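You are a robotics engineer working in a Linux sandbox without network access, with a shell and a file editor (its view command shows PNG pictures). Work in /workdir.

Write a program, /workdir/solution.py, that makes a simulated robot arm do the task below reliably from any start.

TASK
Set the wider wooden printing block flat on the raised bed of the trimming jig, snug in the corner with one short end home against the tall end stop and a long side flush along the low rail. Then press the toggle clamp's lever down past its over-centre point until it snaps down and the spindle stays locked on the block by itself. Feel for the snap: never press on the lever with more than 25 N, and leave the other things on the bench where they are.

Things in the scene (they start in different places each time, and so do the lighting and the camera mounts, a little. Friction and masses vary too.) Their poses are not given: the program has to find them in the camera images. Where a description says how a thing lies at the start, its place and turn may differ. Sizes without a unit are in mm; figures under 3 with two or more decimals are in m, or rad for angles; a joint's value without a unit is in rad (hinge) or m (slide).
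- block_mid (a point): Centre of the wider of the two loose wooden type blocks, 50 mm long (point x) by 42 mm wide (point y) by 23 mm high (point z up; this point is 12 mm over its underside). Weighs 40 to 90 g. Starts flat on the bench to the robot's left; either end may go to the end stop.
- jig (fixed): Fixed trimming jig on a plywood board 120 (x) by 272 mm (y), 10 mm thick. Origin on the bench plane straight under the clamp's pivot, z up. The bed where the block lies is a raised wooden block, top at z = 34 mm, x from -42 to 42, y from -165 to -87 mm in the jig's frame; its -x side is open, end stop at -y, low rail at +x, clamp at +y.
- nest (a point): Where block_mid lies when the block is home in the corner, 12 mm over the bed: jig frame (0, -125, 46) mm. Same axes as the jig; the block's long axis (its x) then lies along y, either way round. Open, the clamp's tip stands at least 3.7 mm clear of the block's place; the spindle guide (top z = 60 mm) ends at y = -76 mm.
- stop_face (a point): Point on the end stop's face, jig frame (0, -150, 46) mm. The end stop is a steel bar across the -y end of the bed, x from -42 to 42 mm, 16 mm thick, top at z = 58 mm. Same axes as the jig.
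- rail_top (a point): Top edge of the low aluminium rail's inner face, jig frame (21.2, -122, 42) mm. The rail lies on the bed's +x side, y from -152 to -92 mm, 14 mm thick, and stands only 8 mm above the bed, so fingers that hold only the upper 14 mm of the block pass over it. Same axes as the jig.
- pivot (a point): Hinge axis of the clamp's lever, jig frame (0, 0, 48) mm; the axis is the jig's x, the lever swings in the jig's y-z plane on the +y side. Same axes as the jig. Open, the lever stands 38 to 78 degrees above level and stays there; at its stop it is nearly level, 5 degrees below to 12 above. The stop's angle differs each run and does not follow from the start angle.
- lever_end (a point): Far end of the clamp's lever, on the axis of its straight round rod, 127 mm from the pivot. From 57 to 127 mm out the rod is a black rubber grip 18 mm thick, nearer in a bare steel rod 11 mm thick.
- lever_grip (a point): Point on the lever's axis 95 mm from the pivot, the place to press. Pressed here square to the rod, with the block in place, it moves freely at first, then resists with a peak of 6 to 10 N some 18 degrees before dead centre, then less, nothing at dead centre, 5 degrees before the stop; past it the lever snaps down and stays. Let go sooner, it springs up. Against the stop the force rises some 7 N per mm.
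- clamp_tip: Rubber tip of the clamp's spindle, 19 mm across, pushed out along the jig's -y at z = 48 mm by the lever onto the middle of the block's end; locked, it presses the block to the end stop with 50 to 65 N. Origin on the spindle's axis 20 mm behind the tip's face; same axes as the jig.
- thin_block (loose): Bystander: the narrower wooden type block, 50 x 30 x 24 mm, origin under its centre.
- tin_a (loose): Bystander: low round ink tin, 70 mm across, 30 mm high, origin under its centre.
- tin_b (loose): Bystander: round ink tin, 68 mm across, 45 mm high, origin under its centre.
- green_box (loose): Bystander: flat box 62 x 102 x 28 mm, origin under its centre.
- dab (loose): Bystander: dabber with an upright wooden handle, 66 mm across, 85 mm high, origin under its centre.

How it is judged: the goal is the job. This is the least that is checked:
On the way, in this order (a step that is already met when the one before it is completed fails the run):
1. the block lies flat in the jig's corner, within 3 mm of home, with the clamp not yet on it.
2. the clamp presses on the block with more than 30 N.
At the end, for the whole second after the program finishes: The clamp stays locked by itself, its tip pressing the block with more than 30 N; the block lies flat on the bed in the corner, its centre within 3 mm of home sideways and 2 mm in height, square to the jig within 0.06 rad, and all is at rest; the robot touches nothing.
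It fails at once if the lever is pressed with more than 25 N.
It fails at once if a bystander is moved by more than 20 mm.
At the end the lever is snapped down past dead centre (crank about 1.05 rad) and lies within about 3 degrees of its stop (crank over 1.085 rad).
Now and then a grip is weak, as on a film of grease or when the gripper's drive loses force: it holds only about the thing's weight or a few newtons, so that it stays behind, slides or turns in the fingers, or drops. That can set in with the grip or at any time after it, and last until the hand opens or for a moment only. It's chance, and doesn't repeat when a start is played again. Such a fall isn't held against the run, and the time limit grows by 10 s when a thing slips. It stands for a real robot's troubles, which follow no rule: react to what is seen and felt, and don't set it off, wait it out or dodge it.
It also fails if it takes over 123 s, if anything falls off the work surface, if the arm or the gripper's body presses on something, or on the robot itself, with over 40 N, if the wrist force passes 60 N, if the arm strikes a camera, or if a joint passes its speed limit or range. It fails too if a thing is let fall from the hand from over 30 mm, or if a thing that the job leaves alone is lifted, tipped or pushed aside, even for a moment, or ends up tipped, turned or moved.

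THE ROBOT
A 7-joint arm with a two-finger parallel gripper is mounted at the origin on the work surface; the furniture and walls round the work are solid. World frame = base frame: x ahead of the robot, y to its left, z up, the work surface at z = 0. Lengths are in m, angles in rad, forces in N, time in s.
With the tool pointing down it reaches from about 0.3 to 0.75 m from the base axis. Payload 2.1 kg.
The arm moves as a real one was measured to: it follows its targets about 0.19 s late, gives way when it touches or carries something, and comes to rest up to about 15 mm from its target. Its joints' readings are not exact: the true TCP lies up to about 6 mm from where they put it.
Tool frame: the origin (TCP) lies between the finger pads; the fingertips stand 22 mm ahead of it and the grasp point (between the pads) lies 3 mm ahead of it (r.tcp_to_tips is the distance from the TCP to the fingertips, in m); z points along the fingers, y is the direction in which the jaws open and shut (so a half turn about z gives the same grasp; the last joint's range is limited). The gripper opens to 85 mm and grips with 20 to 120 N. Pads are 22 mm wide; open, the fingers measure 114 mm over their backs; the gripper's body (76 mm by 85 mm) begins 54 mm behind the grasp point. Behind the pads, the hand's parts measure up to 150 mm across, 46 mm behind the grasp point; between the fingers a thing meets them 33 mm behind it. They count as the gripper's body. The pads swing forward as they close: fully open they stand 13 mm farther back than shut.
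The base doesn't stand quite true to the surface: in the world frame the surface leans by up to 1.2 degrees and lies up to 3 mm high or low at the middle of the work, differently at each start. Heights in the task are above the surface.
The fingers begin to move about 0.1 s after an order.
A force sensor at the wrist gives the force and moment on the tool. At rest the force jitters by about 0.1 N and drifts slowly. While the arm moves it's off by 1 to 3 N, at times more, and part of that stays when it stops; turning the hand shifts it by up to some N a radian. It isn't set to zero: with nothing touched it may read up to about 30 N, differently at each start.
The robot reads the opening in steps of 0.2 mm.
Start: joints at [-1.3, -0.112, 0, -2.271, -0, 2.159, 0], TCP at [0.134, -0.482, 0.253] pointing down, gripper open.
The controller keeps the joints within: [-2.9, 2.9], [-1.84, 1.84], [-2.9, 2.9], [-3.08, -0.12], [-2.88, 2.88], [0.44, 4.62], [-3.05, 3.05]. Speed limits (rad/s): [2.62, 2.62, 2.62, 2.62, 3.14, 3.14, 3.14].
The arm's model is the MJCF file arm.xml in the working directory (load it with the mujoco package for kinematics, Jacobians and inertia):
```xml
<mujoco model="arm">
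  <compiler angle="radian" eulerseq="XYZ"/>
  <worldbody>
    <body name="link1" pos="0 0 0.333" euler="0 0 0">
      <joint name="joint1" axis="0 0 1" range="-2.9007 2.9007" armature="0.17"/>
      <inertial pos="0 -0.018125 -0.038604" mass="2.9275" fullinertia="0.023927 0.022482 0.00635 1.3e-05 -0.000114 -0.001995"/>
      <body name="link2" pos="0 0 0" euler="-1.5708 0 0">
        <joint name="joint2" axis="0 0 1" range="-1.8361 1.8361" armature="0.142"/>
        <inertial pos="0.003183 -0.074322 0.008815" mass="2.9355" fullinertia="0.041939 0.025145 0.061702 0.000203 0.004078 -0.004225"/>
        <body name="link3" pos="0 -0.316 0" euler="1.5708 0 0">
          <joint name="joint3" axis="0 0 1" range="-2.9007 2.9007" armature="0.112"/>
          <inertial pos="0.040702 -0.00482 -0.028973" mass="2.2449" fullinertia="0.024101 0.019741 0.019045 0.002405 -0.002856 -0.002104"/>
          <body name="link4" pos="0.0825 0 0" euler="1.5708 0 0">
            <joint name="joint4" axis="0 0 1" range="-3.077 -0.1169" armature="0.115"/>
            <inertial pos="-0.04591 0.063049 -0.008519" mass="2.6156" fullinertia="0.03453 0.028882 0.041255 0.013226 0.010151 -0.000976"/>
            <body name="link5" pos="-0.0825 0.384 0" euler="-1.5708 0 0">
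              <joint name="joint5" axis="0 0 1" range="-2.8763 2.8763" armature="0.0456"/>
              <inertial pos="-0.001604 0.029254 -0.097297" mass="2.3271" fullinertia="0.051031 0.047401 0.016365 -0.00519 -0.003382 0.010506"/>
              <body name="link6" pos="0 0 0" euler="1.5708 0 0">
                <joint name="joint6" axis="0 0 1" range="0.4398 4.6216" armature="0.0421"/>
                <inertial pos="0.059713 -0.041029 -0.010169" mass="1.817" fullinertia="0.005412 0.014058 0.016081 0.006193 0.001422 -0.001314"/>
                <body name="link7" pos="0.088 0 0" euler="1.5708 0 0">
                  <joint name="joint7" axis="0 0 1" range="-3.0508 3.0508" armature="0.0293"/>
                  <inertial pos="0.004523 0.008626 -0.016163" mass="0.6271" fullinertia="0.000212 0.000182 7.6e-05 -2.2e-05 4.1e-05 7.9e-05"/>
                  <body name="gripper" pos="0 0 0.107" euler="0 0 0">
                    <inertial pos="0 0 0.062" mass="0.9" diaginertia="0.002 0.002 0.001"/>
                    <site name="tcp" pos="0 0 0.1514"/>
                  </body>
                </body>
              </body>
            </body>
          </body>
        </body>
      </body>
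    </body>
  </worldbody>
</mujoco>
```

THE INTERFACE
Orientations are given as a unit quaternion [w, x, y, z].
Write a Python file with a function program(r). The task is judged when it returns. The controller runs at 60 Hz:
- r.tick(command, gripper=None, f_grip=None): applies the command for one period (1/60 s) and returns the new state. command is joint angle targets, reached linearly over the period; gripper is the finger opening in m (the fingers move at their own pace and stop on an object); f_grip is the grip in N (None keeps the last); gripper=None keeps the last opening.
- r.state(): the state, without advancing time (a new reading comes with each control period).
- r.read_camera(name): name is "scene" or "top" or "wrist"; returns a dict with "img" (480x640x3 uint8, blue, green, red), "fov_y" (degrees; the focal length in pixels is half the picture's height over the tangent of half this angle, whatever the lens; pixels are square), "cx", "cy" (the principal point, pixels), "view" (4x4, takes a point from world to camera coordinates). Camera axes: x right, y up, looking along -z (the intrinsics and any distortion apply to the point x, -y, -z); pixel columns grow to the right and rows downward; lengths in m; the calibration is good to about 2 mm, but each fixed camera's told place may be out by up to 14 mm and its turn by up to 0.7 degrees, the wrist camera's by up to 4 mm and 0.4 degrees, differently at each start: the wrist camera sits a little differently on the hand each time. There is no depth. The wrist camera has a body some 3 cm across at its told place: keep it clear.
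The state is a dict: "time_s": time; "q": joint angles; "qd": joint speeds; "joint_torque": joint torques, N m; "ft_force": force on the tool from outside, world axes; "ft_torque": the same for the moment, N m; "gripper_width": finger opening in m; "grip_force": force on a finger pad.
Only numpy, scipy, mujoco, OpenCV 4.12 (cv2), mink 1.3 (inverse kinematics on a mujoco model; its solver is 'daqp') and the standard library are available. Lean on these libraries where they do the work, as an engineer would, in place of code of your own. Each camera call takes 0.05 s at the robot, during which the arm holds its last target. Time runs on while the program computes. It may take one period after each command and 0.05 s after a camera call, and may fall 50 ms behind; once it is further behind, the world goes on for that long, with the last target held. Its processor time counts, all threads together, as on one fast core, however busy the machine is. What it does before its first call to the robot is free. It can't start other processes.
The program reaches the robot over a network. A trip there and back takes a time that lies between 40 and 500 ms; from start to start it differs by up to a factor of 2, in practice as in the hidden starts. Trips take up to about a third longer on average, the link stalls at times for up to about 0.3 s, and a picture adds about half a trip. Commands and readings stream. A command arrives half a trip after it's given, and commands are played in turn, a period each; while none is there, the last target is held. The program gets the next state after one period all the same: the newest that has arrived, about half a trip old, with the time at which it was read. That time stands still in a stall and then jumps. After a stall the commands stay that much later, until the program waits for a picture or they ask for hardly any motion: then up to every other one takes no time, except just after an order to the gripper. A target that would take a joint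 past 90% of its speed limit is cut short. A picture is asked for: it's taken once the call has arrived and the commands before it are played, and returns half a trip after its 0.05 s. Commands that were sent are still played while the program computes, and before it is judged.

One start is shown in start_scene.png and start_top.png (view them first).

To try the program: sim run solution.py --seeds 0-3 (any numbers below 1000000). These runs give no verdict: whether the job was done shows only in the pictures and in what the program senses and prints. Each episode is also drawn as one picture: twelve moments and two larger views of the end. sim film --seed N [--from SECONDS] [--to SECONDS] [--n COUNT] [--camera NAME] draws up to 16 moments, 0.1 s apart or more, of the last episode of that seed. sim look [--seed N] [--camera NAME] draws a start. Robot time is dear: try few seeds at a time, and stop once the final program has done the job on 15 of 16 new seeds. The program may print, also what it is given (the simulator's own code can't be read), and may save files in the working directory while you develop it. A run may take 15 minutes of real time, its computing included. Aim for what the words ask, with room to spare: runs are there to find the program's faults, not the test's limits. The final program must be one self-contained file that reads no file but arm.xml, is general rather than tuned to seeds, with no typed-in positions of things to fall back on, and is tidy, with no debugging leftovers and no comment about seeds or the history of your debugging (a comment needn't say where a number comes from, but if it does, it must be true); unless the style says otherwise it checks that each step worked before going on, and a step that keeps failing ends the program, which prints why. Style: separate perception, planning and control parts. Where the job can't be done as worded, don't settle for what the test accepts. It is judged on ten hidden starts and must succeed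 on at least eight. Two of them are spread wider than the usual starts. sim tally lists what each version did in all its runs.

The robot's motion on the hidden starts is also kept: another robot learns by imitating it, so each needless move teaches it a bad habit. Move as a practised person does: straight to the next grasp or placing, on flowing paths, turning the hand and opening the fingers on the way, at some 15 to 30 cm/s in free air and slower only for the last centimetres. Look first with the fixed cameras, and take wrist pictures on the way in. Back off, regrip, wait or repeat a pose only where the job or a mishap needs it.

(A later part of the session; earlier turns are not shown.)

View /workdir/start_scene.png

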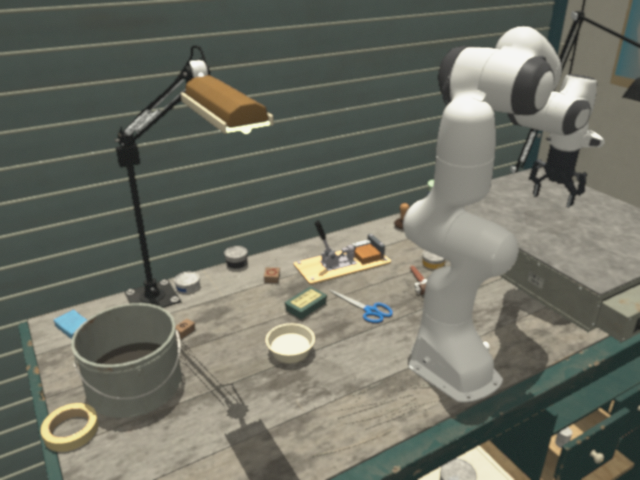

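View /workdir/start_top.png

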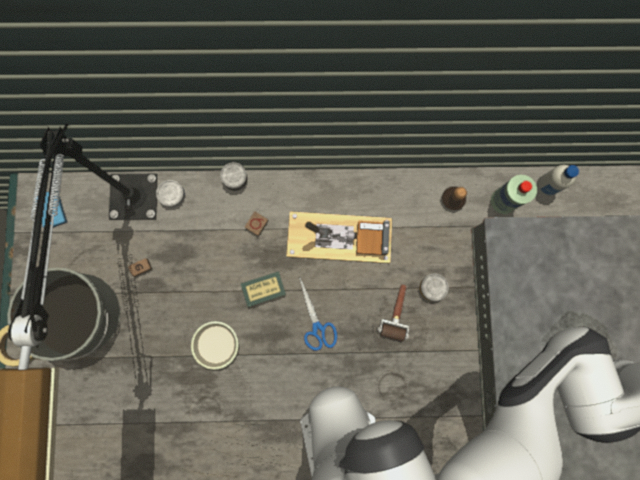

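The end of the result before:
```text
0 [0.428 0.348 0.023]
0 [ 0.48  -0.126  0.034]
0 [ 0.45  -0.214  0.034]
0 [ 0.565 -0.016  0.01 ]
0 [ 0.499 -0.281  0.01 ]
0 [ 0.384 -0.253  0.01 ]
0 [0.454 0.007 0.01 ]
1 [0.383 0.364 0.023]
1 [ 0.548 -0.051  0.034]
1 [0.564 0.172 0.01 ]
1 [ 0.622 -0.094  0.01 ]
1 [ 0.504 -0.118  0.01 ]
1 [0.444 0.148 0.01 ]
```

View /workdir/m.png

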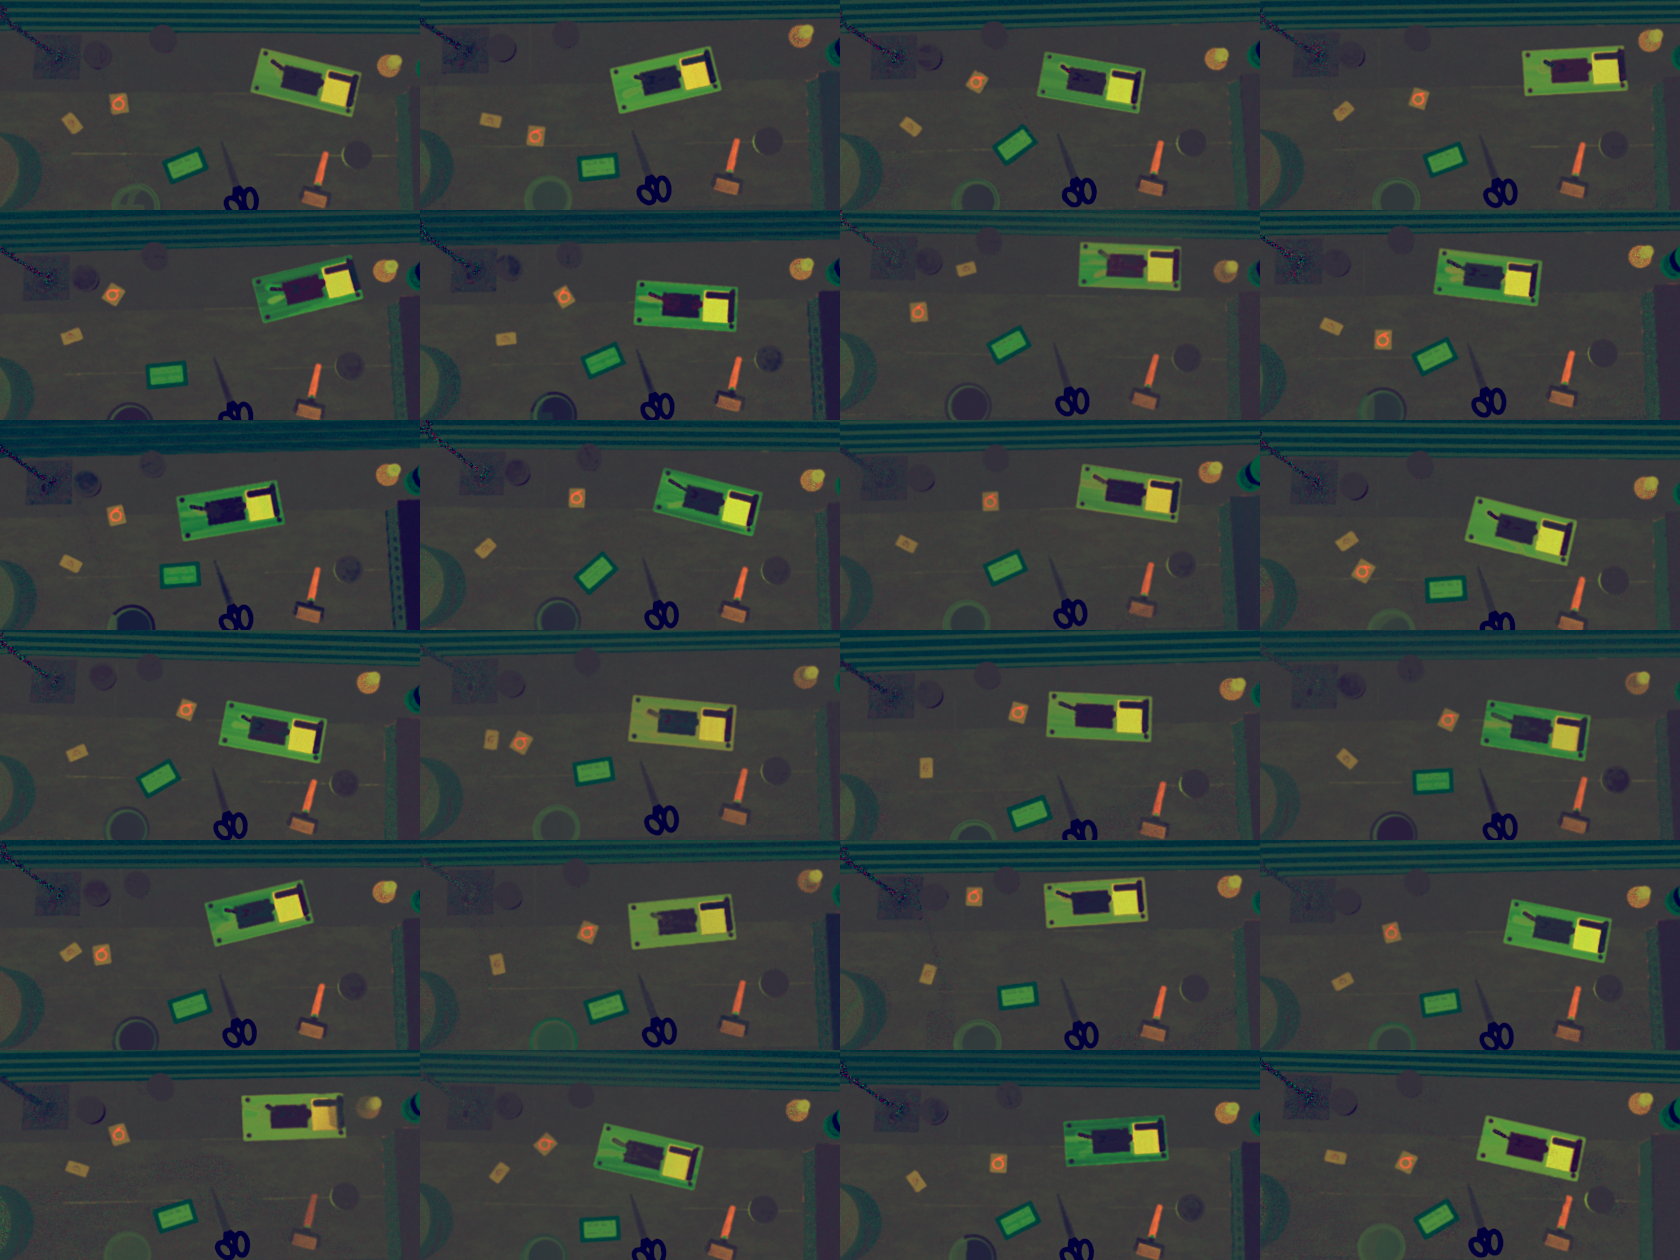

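```bash
cd /workdir; cat > probe1.py <<'E'
import numpy as np, pickle, time, os, mujoco, mink
from scipy.spatial.transform import Rotation as Rot, Slerp
M=mujoco.MjModel.from_xml_path('arm.xml')
cfg=mink.Configuration(M); D=mujoco.MjData(M)
task=mink.FrameTask('tcp','site',1.0,0.3,lm_damping=0)
post=mink.PostureTask(M,cost=[0,0,0.02,0,0,0,0]); post.set_target(np.zeros(7))
def fk(q):
    D.qpos[:]=q; mujoco.mj_kinematics(M,D); return D.site_xpos[0].copy(),D.site_xmat[0].reshape(3,3).copy()
def down(y): return Rot.from_euler('z',y).as_matrix()@np.diag([1.,-1,-1])
def ik(p,R):
    task.set_target(mink.SE3.from_rotation_and_translation(mink.SO3.from_matrix(R),np.array(p)))
    for _ in range(2):
        cfg.integrate_inplace(mink.solve_ik(cfg,[task,post],1.0,'daqp',damping=1e-8,limits=[]),1.0)
    return cfg.q.copy()
def program(r):
    s=r.state(); cfg.update(s['q']); log=[]; pics=[]
    cur=[fk(s['q'])[0],-1.3]
    def tick(q,g=None):
        s=r.tick(q,g,40 if g is not None else None); log.append((q,s,time.process_time())); return s
    def go(p,y,T,hold=0.8,g=None):
        p=np.array(p); n=int(T*60)
        for i in range(1,n+1):
            u=i/n; u=u**3*(10-15*u+6*u*u)
            q=ik(cur[0]+(p-cur[0])*u,down(cur[1]+(y-cur[1])*u)); tick(q,g)
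        cur[:]=[p,y]
        for i in range(int(hold*60)): s=tick(q)
    def pic(n='wrist'):
        c=r.read_camera(n); pics.append((n,c,r.state(),len(log)))
    pic('top')
    nest=np.array([.54,-.054,0]); jy=0.2
    go([.45,-.1,.25],-1.0,2.5,0); pic()
    go([.383,.364,.14],0,3); pic()
    go([.383,.364,.08],0,1); pic()
    go([.383,.364,.08],0,0.1,1.0,g=0.042); pic()
    go([.39,.1,.2],jy-np.pi/2,2.5,0)
    go(nest+[0,0,.16],jy-np.pi/2,2); pic()
    go(nest+[0,0,.10],jy-np.pi/2,1); pic()
    go(nest+[0.01,0,.10],jy-np.pi/2,1,.5)
    go(nest+[0.01,-0.01,.10],jy-np.pi/2,1,.5)
    go(nest+[0.0,0,.10],jy-np.pi/2,1,.5,g=0); pic()
    go(nest+[0,0,.16],jy+np.pi/2,3,g=.042); pic()
    go(nest+[0,0,.10],jy+np.pi/2,1); pic()
    pickle.dump((log,pics),open('d/p1.pkl','wb'))
E
sim run probe1.py --seeds 1; python -c "
import pickle,cv2,numpy as np
log,P=pickle.load(open('d/p1.pkl','rb'))
I=[p[1]['img'] for p in P[1:]]
cv2.imwrite('m.png',np.vstack([np.hstack(I[i:i+3]) for i in (0,3,6)]))"
```

View /workdir/m.png

```text
seed 1: ran (32.45 s)
  peaks (forces smoothed over 0.04 s; joint_speed as a share of its limit): {'wrist_N': 0.89, 'joint_speed': 0.61}
seed 1 drawn, picture: /workdir/pics/film_3_1.png
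1 run
```

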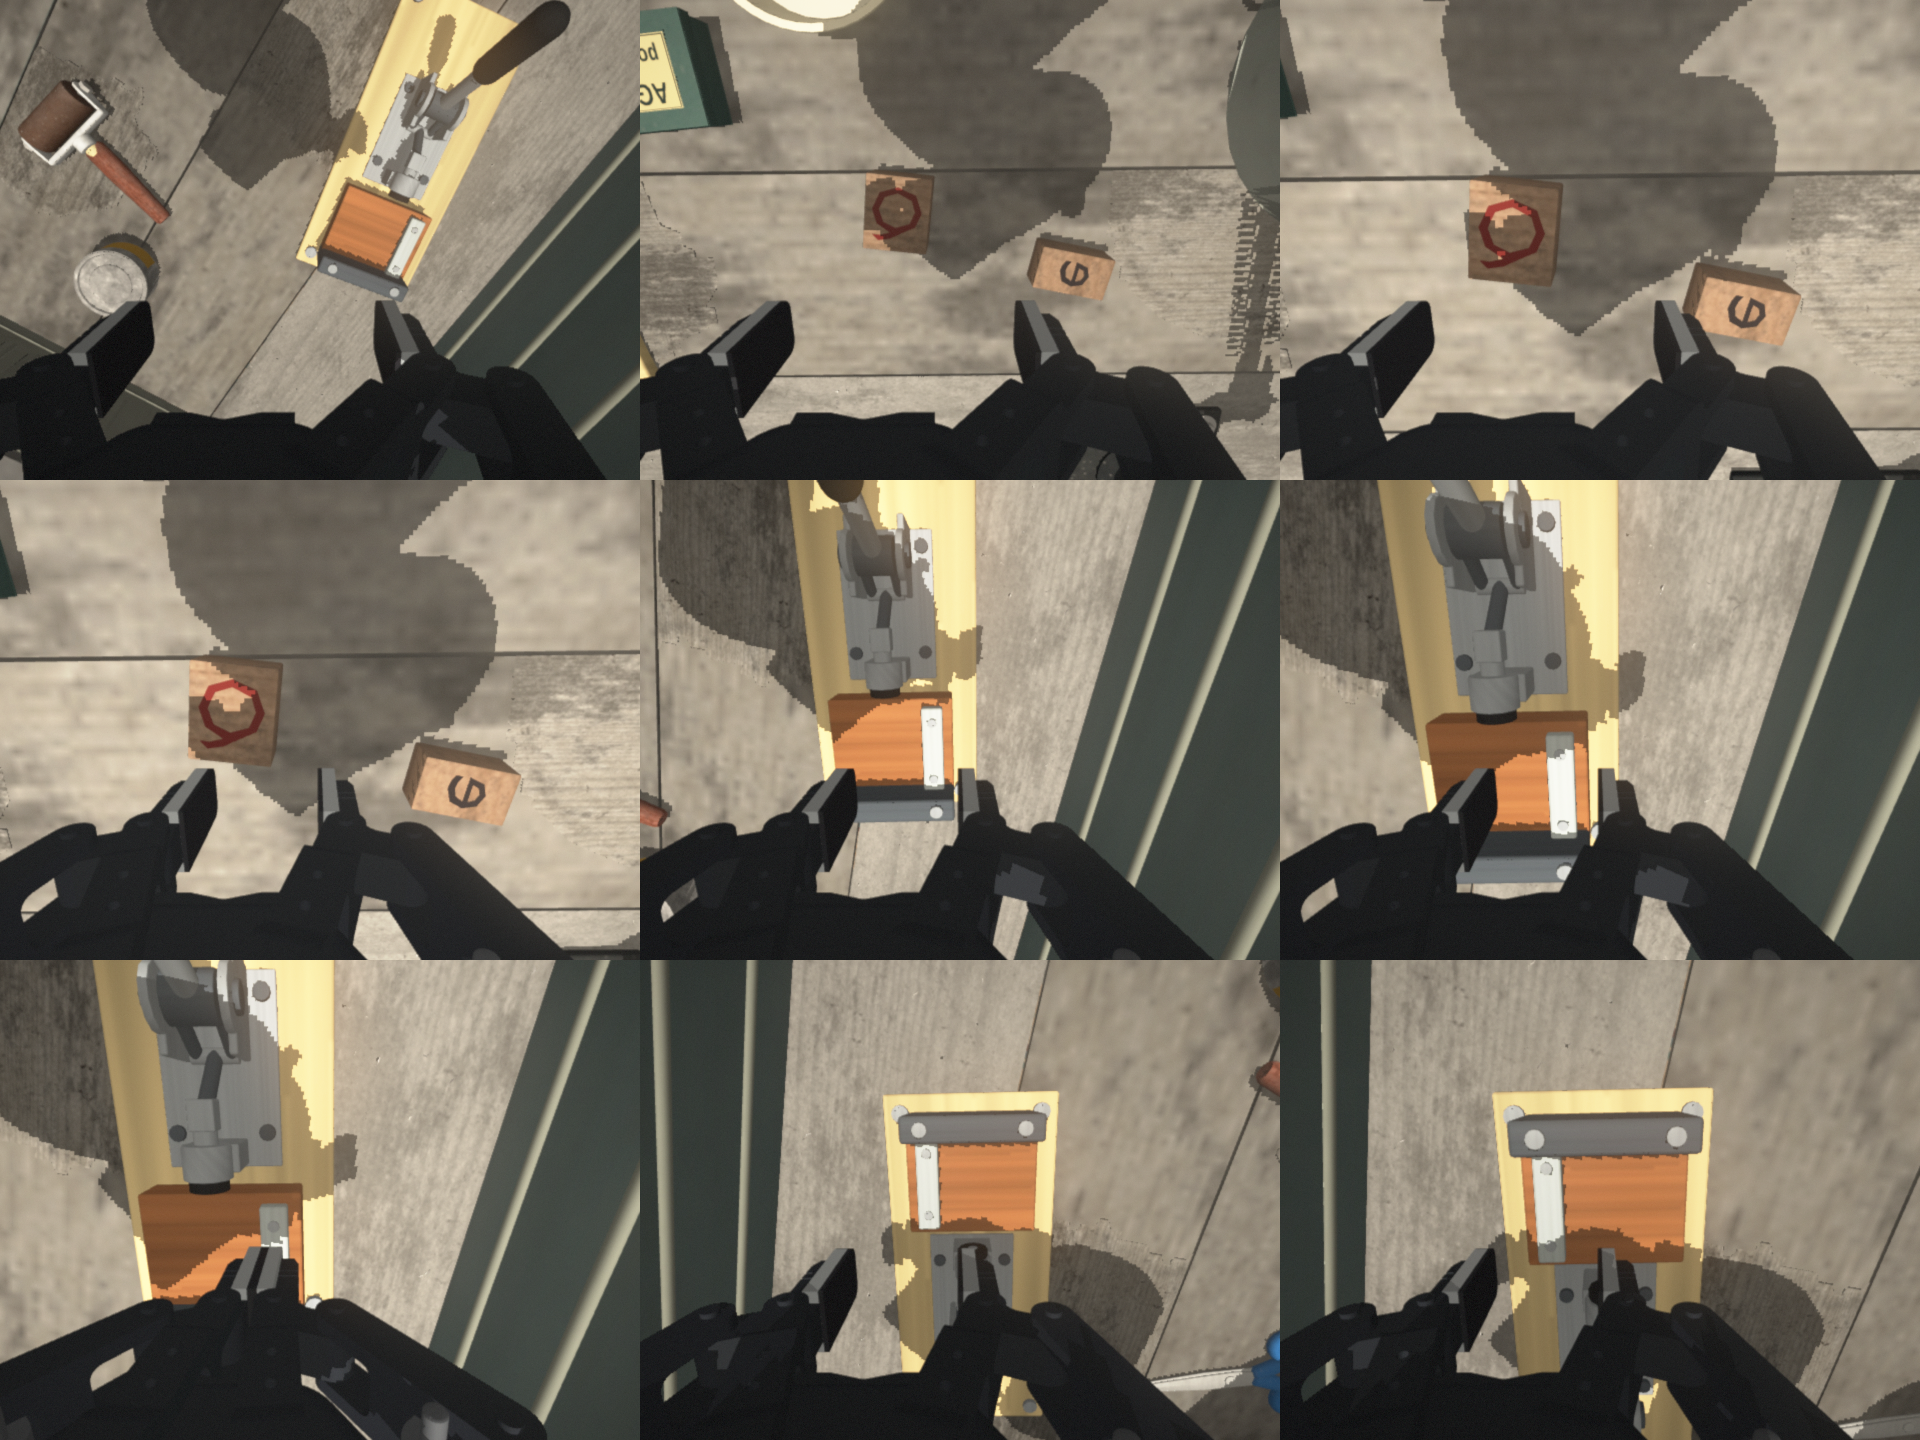

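```bash
cd /workdir; cat > plot.py <<'E'
import cv2,numpy as np
def plot(panels,fn='m.png',W=1700,H=260):
    out=[]
    cols=[(0,0,220),(0,160,0),(220,0,0),(0,150,220),(200,0,200),(160,160,0),(0,0,0)]
    for title,t,Y in panels:
        im=np.full((H,W,3),255,np.uint8); t=np.asarray(t); Y=np.asarray(Y).reshape(len(t),-1)
        lo,hi=np.nanmin(Y),np.nanmax(Y); hi+=1e-9
        X=lambda x:60+(x-t.min())/(t.max()-t.min())*(W-70); Z=lambda y:H-20-(y-lo)/(hi-lo)*(H-40)
        def ticks(a,b,n):
            s=10**np.floor(np.log10((b-a)/n)); s*=[k for k in (1,2,5,10) if (b-a)/(s*k)<=n][0]
            return np.arange(np.ceil(a/s),np.floor(b/s)+1)*s
        for y in ticks(lo,hi,10): cv2.line(im,(60,int(Z(y))),(W,int(Z(y))),(220,220,220)); cv2.putText(im,'%.4g'%y,(2,int(Z(y))+4),0,.4,(0,0,0))
        for x in ticks(t.min(),t.max(),35): cv2.line(im,(int(X(x)),15),(int(X(x)),H-15),(220,220,220)); cv2.putText(im,'%.4g'%x,(int(X(x))-8,H-3),0,.4,(0,0,0))
        for k in range(Y.shape[1]): cv2.polylines(im,[np.c_[X(t),Z(np.nan_to_num(Y[:,k]))].astype(np.int32)],False,cols[k%7],1,cv2.LINE_AA)
        cv2.putText(im,title,(70,12),0,.5,(0,0,0)); out.append(im)
    cv2.imwrite(fn,np.vstack(out))
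E
cat > t2.py <<'E'
from probe1 import *
from plot import plot
np.set_printoptions(precision=4,suppress=True,linewidth=150)
log,P=pickle.load(open('d/p1.pkl','rb'))
t=np.array([l[1]['time_s'] for l in log]); qc=np.array([l[0] for l in log]); q=np.array([l[1]['q'] for l in log])
pc=np.array([fk(x)[0] for x in qc]); p=np.array([fk(x)[0] for x in q])
F=np.array([l[1]['ft_force'] for l in log])
k=np.arange(len(t))/60
plot([('pos',k,np.c_[pc,p]),('err mm',k,np.clip((p-pc)*1e3,-20,20)),('qerr',k,np.clip(q-qc,-.03,.03)),('F',k,F),('t-k',k,t-k),('w',k,[l[1]['gripper_width'] for l in log])])
print(np.median(np.diff([l[2] for l in log])))
for n,c,s,i in P[1:]:
    pp,R=fk(s['q']); T=np.eye(4);T[:3,:3]=R;T[:3,3]=pp
    X=np.linalg.inv(T)@np.linalg.inv(c['view']); print(X[:3,3],Rot.from_matrix(X[:3,:3]).as_euler('xyz',degrees=True),s['time_s']-t[i-1], s['q']-qc[i-1])
E
python t2.py
```

View /workdir/m.png

```text
0.0010720760000000329
[-0.0698 -0.0147 -0.1221] [164.2912   0.0355 -89.886 ] 0.5667 [-0.0123 -0.0089  0.0109 -0.0124 -0.     -0.0061 -0.0175]
[-0.0687 -0.0175 -0.1215] [164.3499  -0.0182 -89.9408] 0.4583000000000004 [-0.0126 -0.0116  0.011  -0.013   0.0001 -0.008   0.0142]
[-0.0687 -0.0175 -0.1215] [164.3506  -0.0163 -89.9438] 0.48329999999999984 [-0.0127  0.0014  0.0109  0.0041  0.     -0.0168  0.0141]
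[-0.0687 -0.0175 -0.1215] [164.3511  -0.0181 -89.9434] 0.4833999999999996 [-0.0127  0.0014  0.011   0.0042  0.     -0.0167  0.0141]
[-0.0687 -0.0175 -0.1215] [164.3496  -0.0175 -89.9428] 0.41669999999999874 [ 0.0102 -0.0081 -0.0068 -0.0141  0.      0.0025  0.0174]
[-0.0687 -0.0175 -0.1215] [164.3507  -0.0145 -89.9435] 0.47499999999999787 [ 0.0103  0.0062 -0.0068  0.0102  0.     -0.0202  0.0174]
[-0.0687 -0.0175 -0.1215] [164.3501  -0.0156 -89.94  ] 0.4250000000000007 [-0.0023  0.0151 -0.0013  0.0216  0.     -0.0194  0.0018]
[-0.0687 -0.0175 -0.1215] [164.3516  -0.0159 -89.9391] 0.41669999999999874 [-0.0017  0.0176 -0.0007 -0.0021  0.      0.0265  0.0138]
[-0.0688 -0.0175 -0.1215] [164.3518  -0.0172 -89.9401] 0.4665999999999997 [-0.0017  0.0061 -0.0007  0.0101 -0.     -0.0191  0.0138]
```

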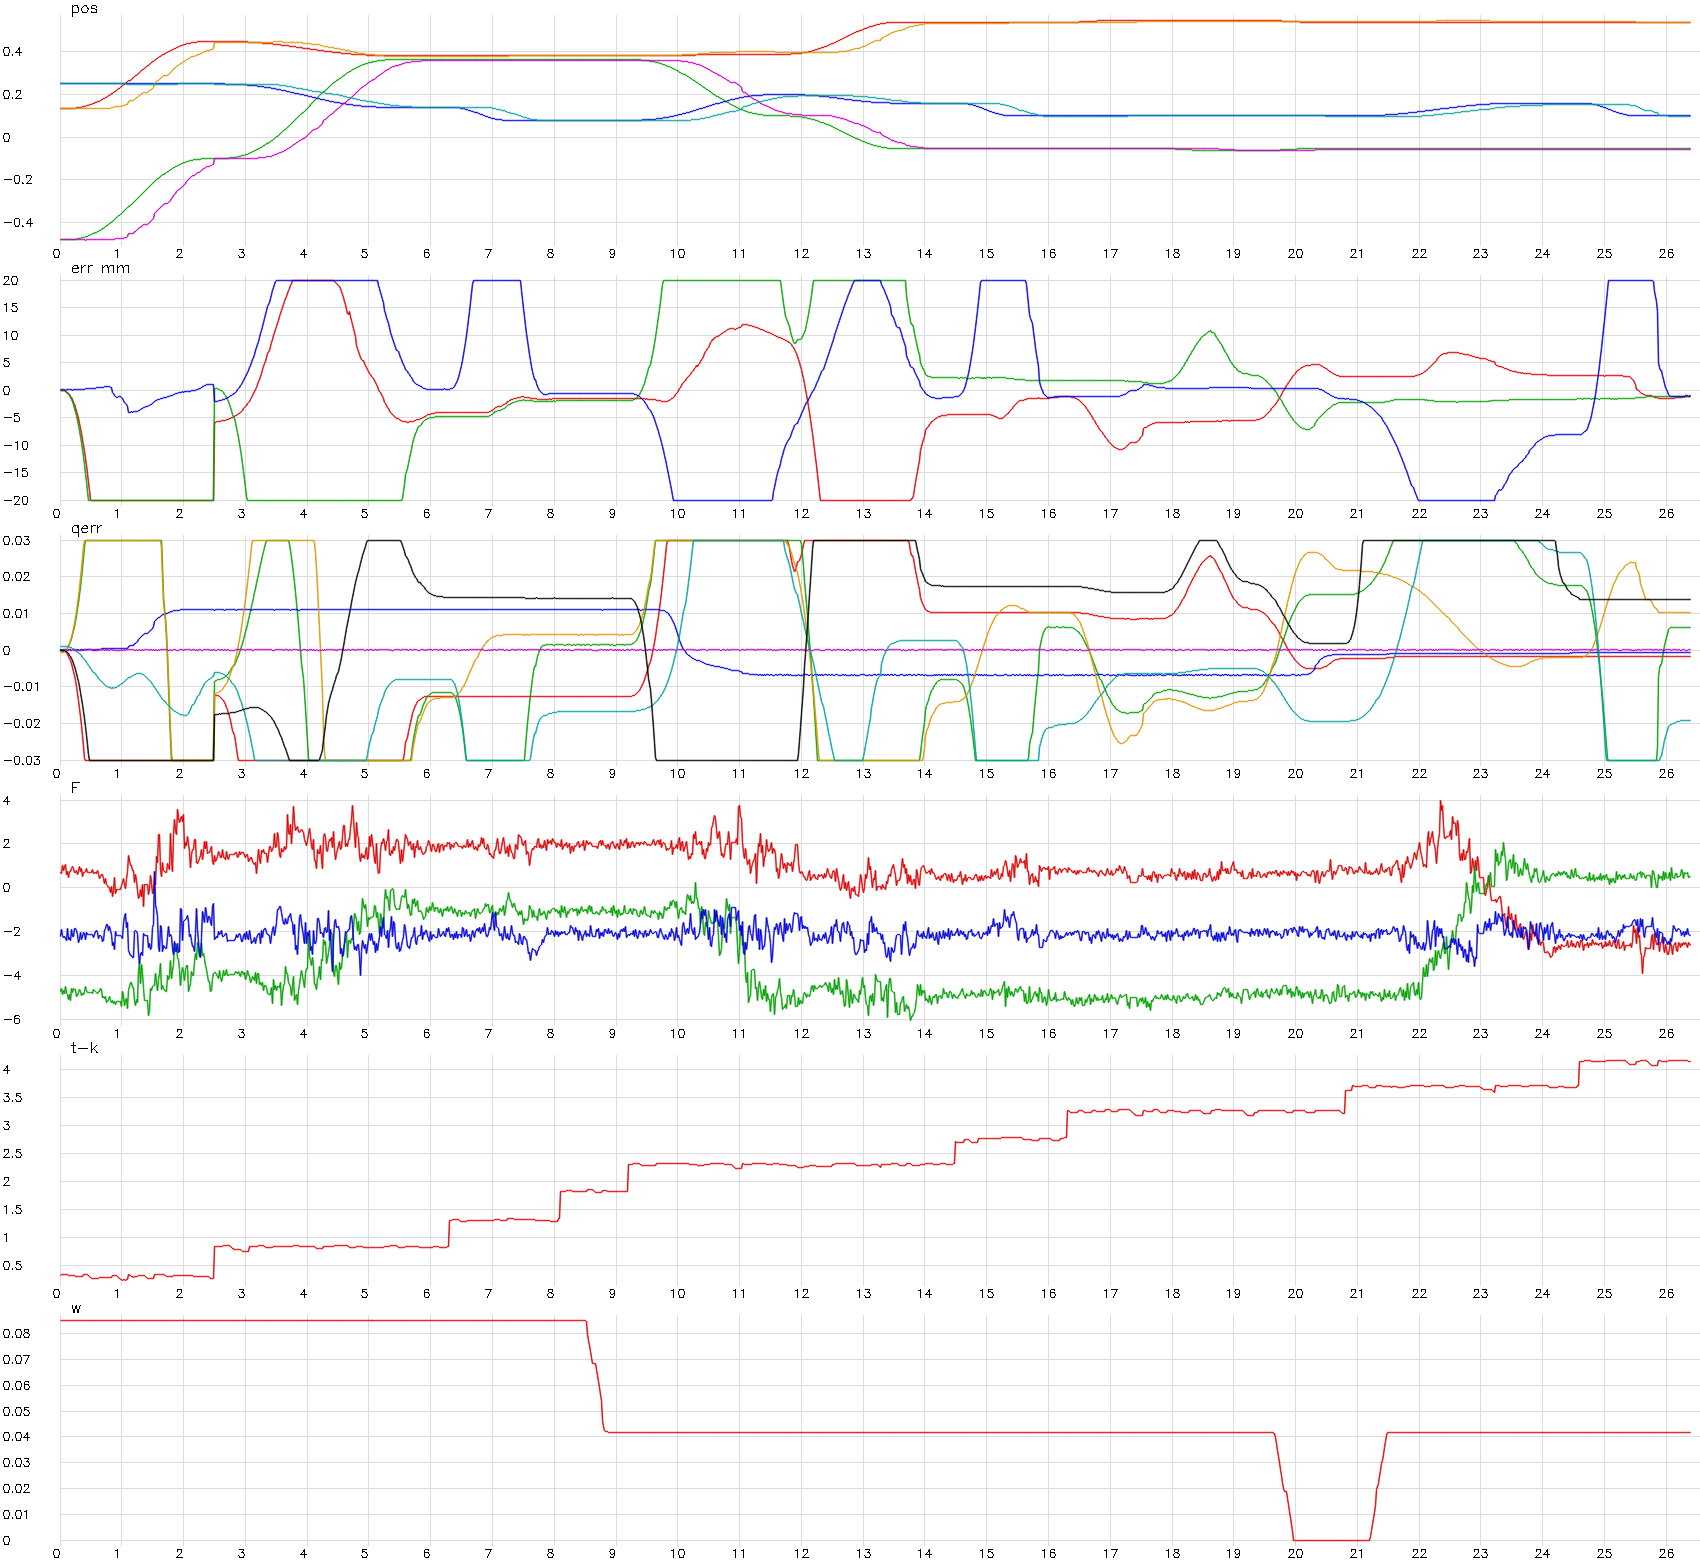

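```bash
cd /workdir; cat > t3.py <<'E'
from probe1 import *
from plot import plot
np.set_printoptions(precision=3,suppress=True,linewidth=150)
log,P=pickle.load(open('d/p1.pkl','rb'))
t=np.array([l[1]['time_s'] for l in log]); qc=np.array([l[0] for l in log]); q=np.array([l[1]['q'] for l in log]); qd=np.array([l[1]['qd'] for l in log]); tau=np.array([l[1]['joint_torque'] for l in log])
G=[];Js=[]
for x,v in zip(q,qd):
    D.qpos[:]=x;D.qvel[:]=v;mujoco.mj_forward(M,D);G.append(D.qfrc_bias.copy()); J=np.zeros((6,7)); mujoco.mj_jacSite(M,D,J[:3],J[3:],0);Js.append(J)
G=np.array(G);Js=np.array(Js);k=np.arange(len(t))/60
Kq=np.diag([40,30,50,25,35,25,10.]);Kx=np.diag([750,750,750,15,15,15.])
pred=np.array([(Kq+J.T@Kx@J)@e for J,e in zip(Js,qc-q)])
Kx=np.diag([400,400,400,15,15,15.])
pred2=np.array([(Kq+J.T@Kx@J)@e for J,e in zip(Js,qc-q)])
plot([('j%d tau-g, pred750, pred400, qd'%j,k,np.clip(np.c_[tau[:,j]-G[:,j],pred[:,j],pred2[:,j],qd[:,j]*5],-3,3)) for j in range(7)],H=220)
E
python t3.py
```

View /workdir/m.png

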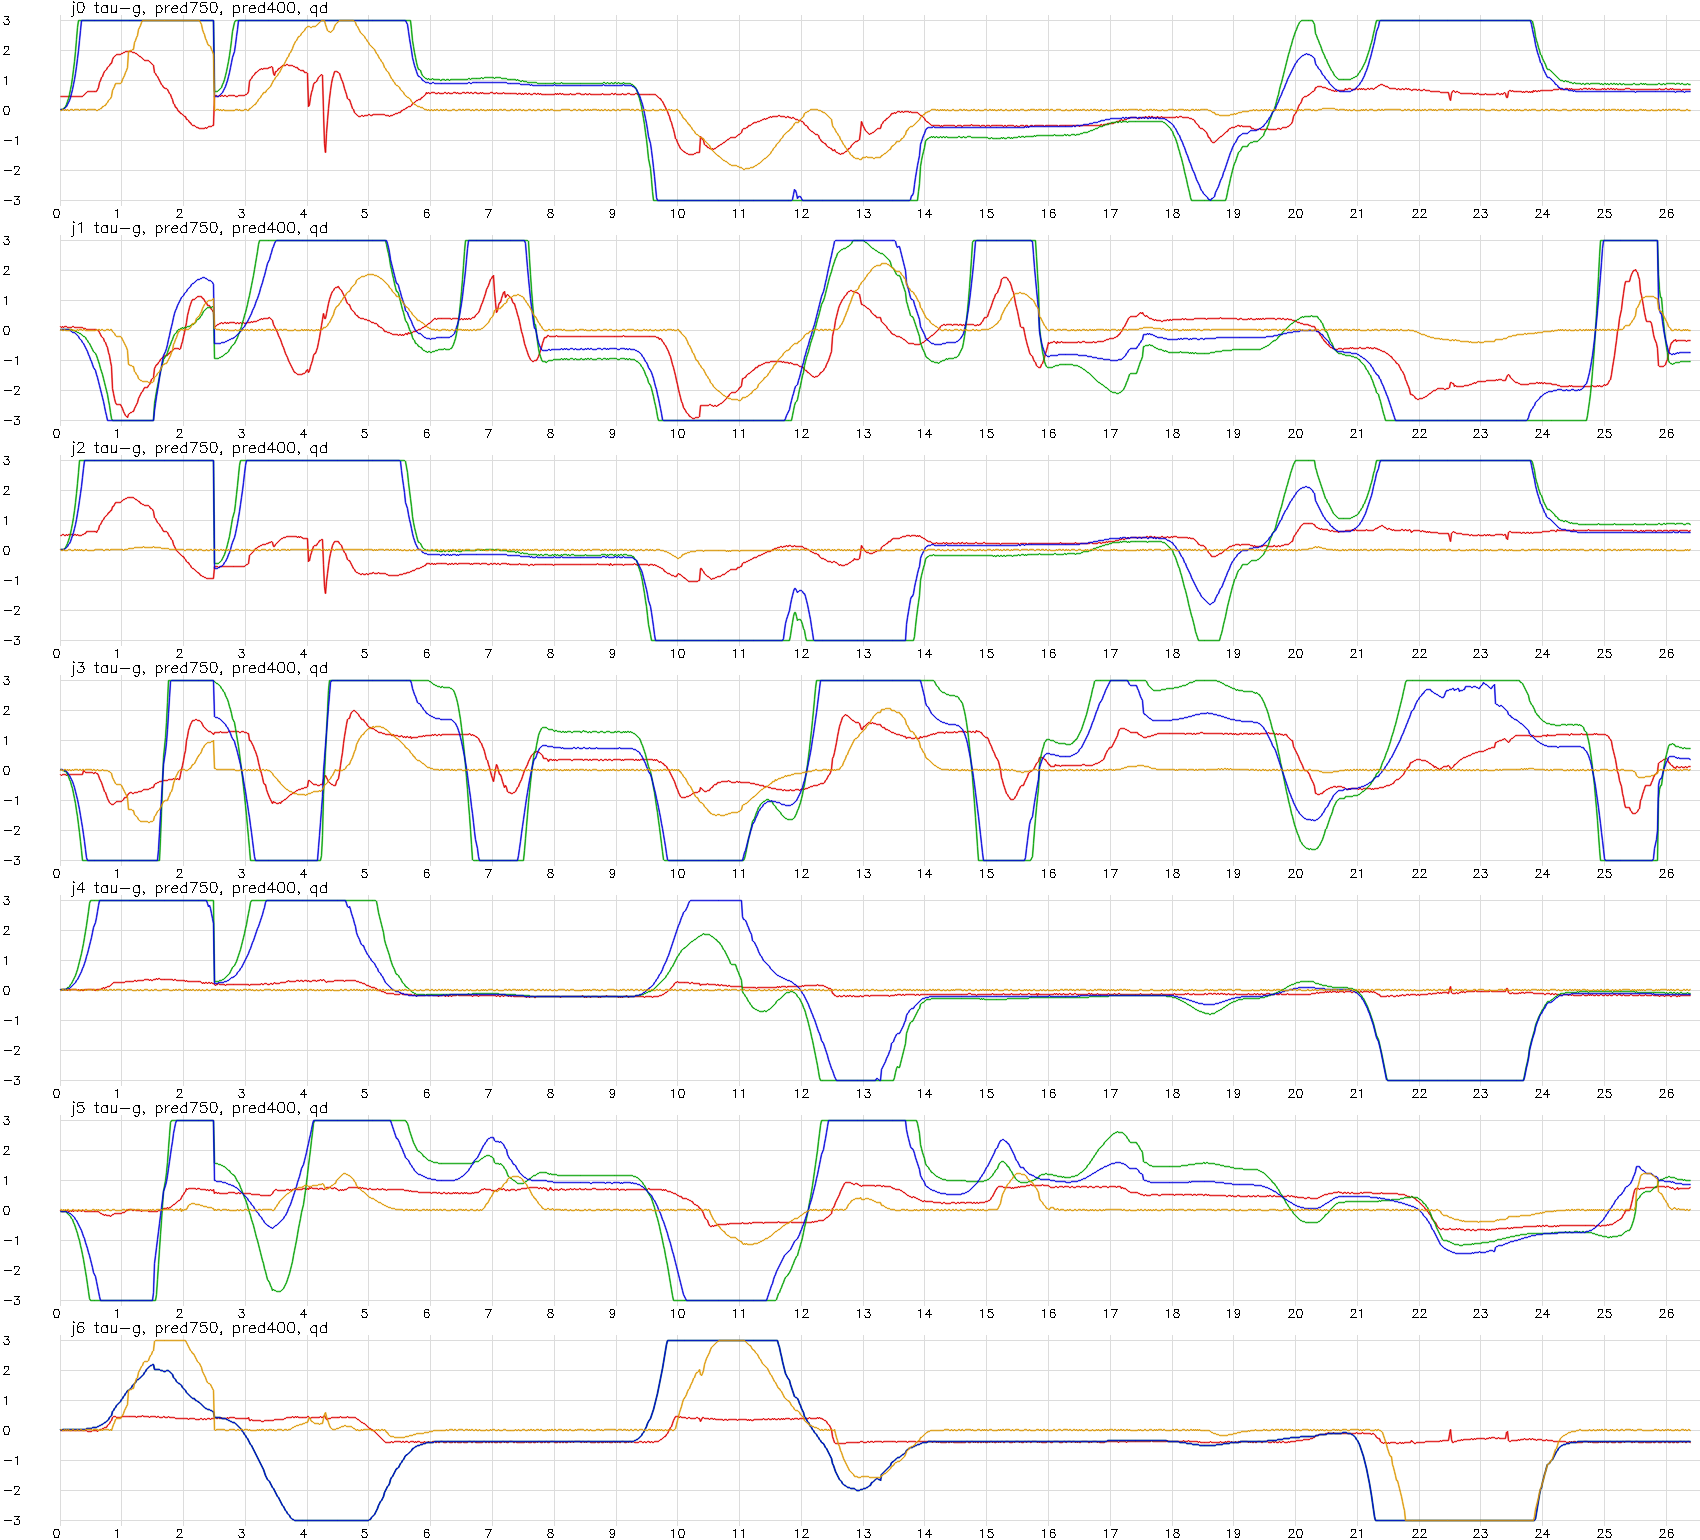

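```bash
cd /workdir; cat >> t3.py <<'E'
# regress with delay
for d in range(16,28):
    rows=[];y=[]
    ok=[i for i in range(40,len(t)-3) if abs((t[i]-t[i-35])-35/60)<0.02 and abs(t[i]-t[i-1]-1/60)<0.003]
    for i in ok:
        e=qc[i-d]-q[i];J=Js[i];v=qd[i]
        w=1/(1+30*np.abs(v).max())
        A=np.c_[np.diag(e),J[:3].T@J[:3]@e,J[3:].T@J[3:]@e,-np.diag(v),-J[:3].T@J[:3]@v,-J[3:].T@J[3:]@v,np.eye(7)]
        rows.append(A*w);y.append((tau[i]-G[i])*w)
    A=np.vstack(rows);y=np.concatenate(y);x=np.linalg.lstsq(A,y,rcond=None)[0]
    print(d,np.std(A@x-y).round(4),x[:9].round(1),x[9:18].round(1),x[18:].round(2))
rows=[];y=[]
for i in range(40,len(t)):
    if np.abs(qc[i]-qc[i-38]).max()<1e-4 and np.abs(qd[i]).max()<0.01:
        e=qc[i]-q[i];J=Js[i]
        rows.append(np.c_[np.diag(e),J[:3].T@J[:3]@e,J[3:].T@J[3:]@e,np.eye(7)]);y.append(tau[i]-G[i])
A=np.vstack(rows);y=np.concatenate(y);x=np.linalg.lstsq(A,y,rcond=None)[0];print(len(rows),x,np.std(A@x-y))
E
python t3.py
```

```text
16 0.0814 [ 40.8  33.8  50.3  30.4  29.1  20.7  14.1 133.4   0.7] [11.2  9.3 -6.   8.7 -3.9  3.5  3.4 18.5  0.1] [ 0.08  0.07  0.09  0.39 -0.14  0.19 -0.16]
17 0.0752 [ 40.3  36.3  51.4  30.1  13.7  23.4  15.2 154.1   0.9] [10.5  9.7 -5.7  8.7 -3.7  4.1  3.5 21.   0.1] [ 0.08  0.08  0.09  0.34 -0.14  0.14 -0.15]
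18 0.069 [ 39.3  38.8  52.7  29.5  -2.7  25.9  16.3 177.6   1. ] [ 9.6 10.1 -5.6  8.5 -3.5  4.5  3.6 23.5  0. ] [ 0.08  0.1   0.09  0.29 -0.14  0.09 -0.13]
19 0.0631 [ 38.1  41.4  54.1  28.4 -20.3  28.2  17.5 203.5   1. ] [ 8.7 10.4 -5.7  8.3 -3.3  4.8  3.7 25.8 -0. ] [ 0.08  0.12  0.1   0.24 -0.14  0.05 -0.11]
20 0.0579 [ 36.6  43.9  55.7  27.  -38.9  30.3  18.6 231.2   0.9] [ 7.7 10.6 -6.1  8.  -3.   5.   3.7 27.7 -0.1] [ 0.09  0.14  0.1   0.18 -0.14  0.   -0.09]
21 0.0542 [ 34.8  46.2  57.4  25.4 -58.5  31.8  19.5 259.6   1. ] [ 6.8 10.8 -6.5  7.7 -2.7  5.   3.6 29.  -0.2] [ 0.09  0.16  0.11  0.12 -0.13 -0.04 -0.08]
22 0.0528 [ 33.   48.3  59.1  23.6 -78.5  32.8  20.2 286.7   1.1] [ 5.8 10.8 -7.1  7.3 -2.4  4.8  3.5 29.2 -0.2] [ 0.1   0.19  0.11  0.06 -0.13 -0.07 -0.06]
23 0.0543 [ 31.2  49.8  60.7  22.1 -98.1  33.2  20.5 310.4   1.4] [ 4.9 10.6 -7.9  6.9 -2.1  4.4  3.3 28.2 -0.3] [ 0.1   0.21  0.11  0.   -0.13 -0.1  -0.05]
24 0.0586 [  29.6   50.7   62.    20.8 -115.9   33.    20.5  328.2    1.9] [ 4.1 10.3 -8.7  6.6 -1.7  3.8  3.  25.7 -0.3] [ 0.1   0.23  0.11 -0.04 -0.12 -0.12 -0.04]
25 0.0652 [  28.3   50.9   62.9   20.1 -130.2   32.2   20.2  337.9    2.7] [ 3.4  9.8 -9.6  6.3 -1.4  3.2  2.7 21.8 -0.3] [ 0.09  0.25  0.11 -0.08 -0.11 -0.13 -0.04]
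26 0.0731 [  27.5   50.4   63.3   20.  -139.7   31.1   19.6  338.6    3.5] [  2.7   9.1 -10.4   6.   -1.1   2.5   2.3  16.7  -0.3] [ 0.08  0.26  0.1  -0.1  -0.1  -0.13 -0.03]
27 0.0813 [  27.1   49.4   63.3   20.6 -143.9   29.8   18.9  330.7    4.4] [  2.2   8.3 -11.2   5.7  -0.9   1.8   2.   10.8  -0.3] [ 0.07  0.27  0.09 -0.11 -0.09 -0.12 -0.03]
152 [  28.507   48.824   64.222   21.935 -863.901   28.81    -1.674  330.085   -1.651    0.157    0.179    0.183   -0.021   -0.226   -0.018   -0.452] 0.07930281843694718
```

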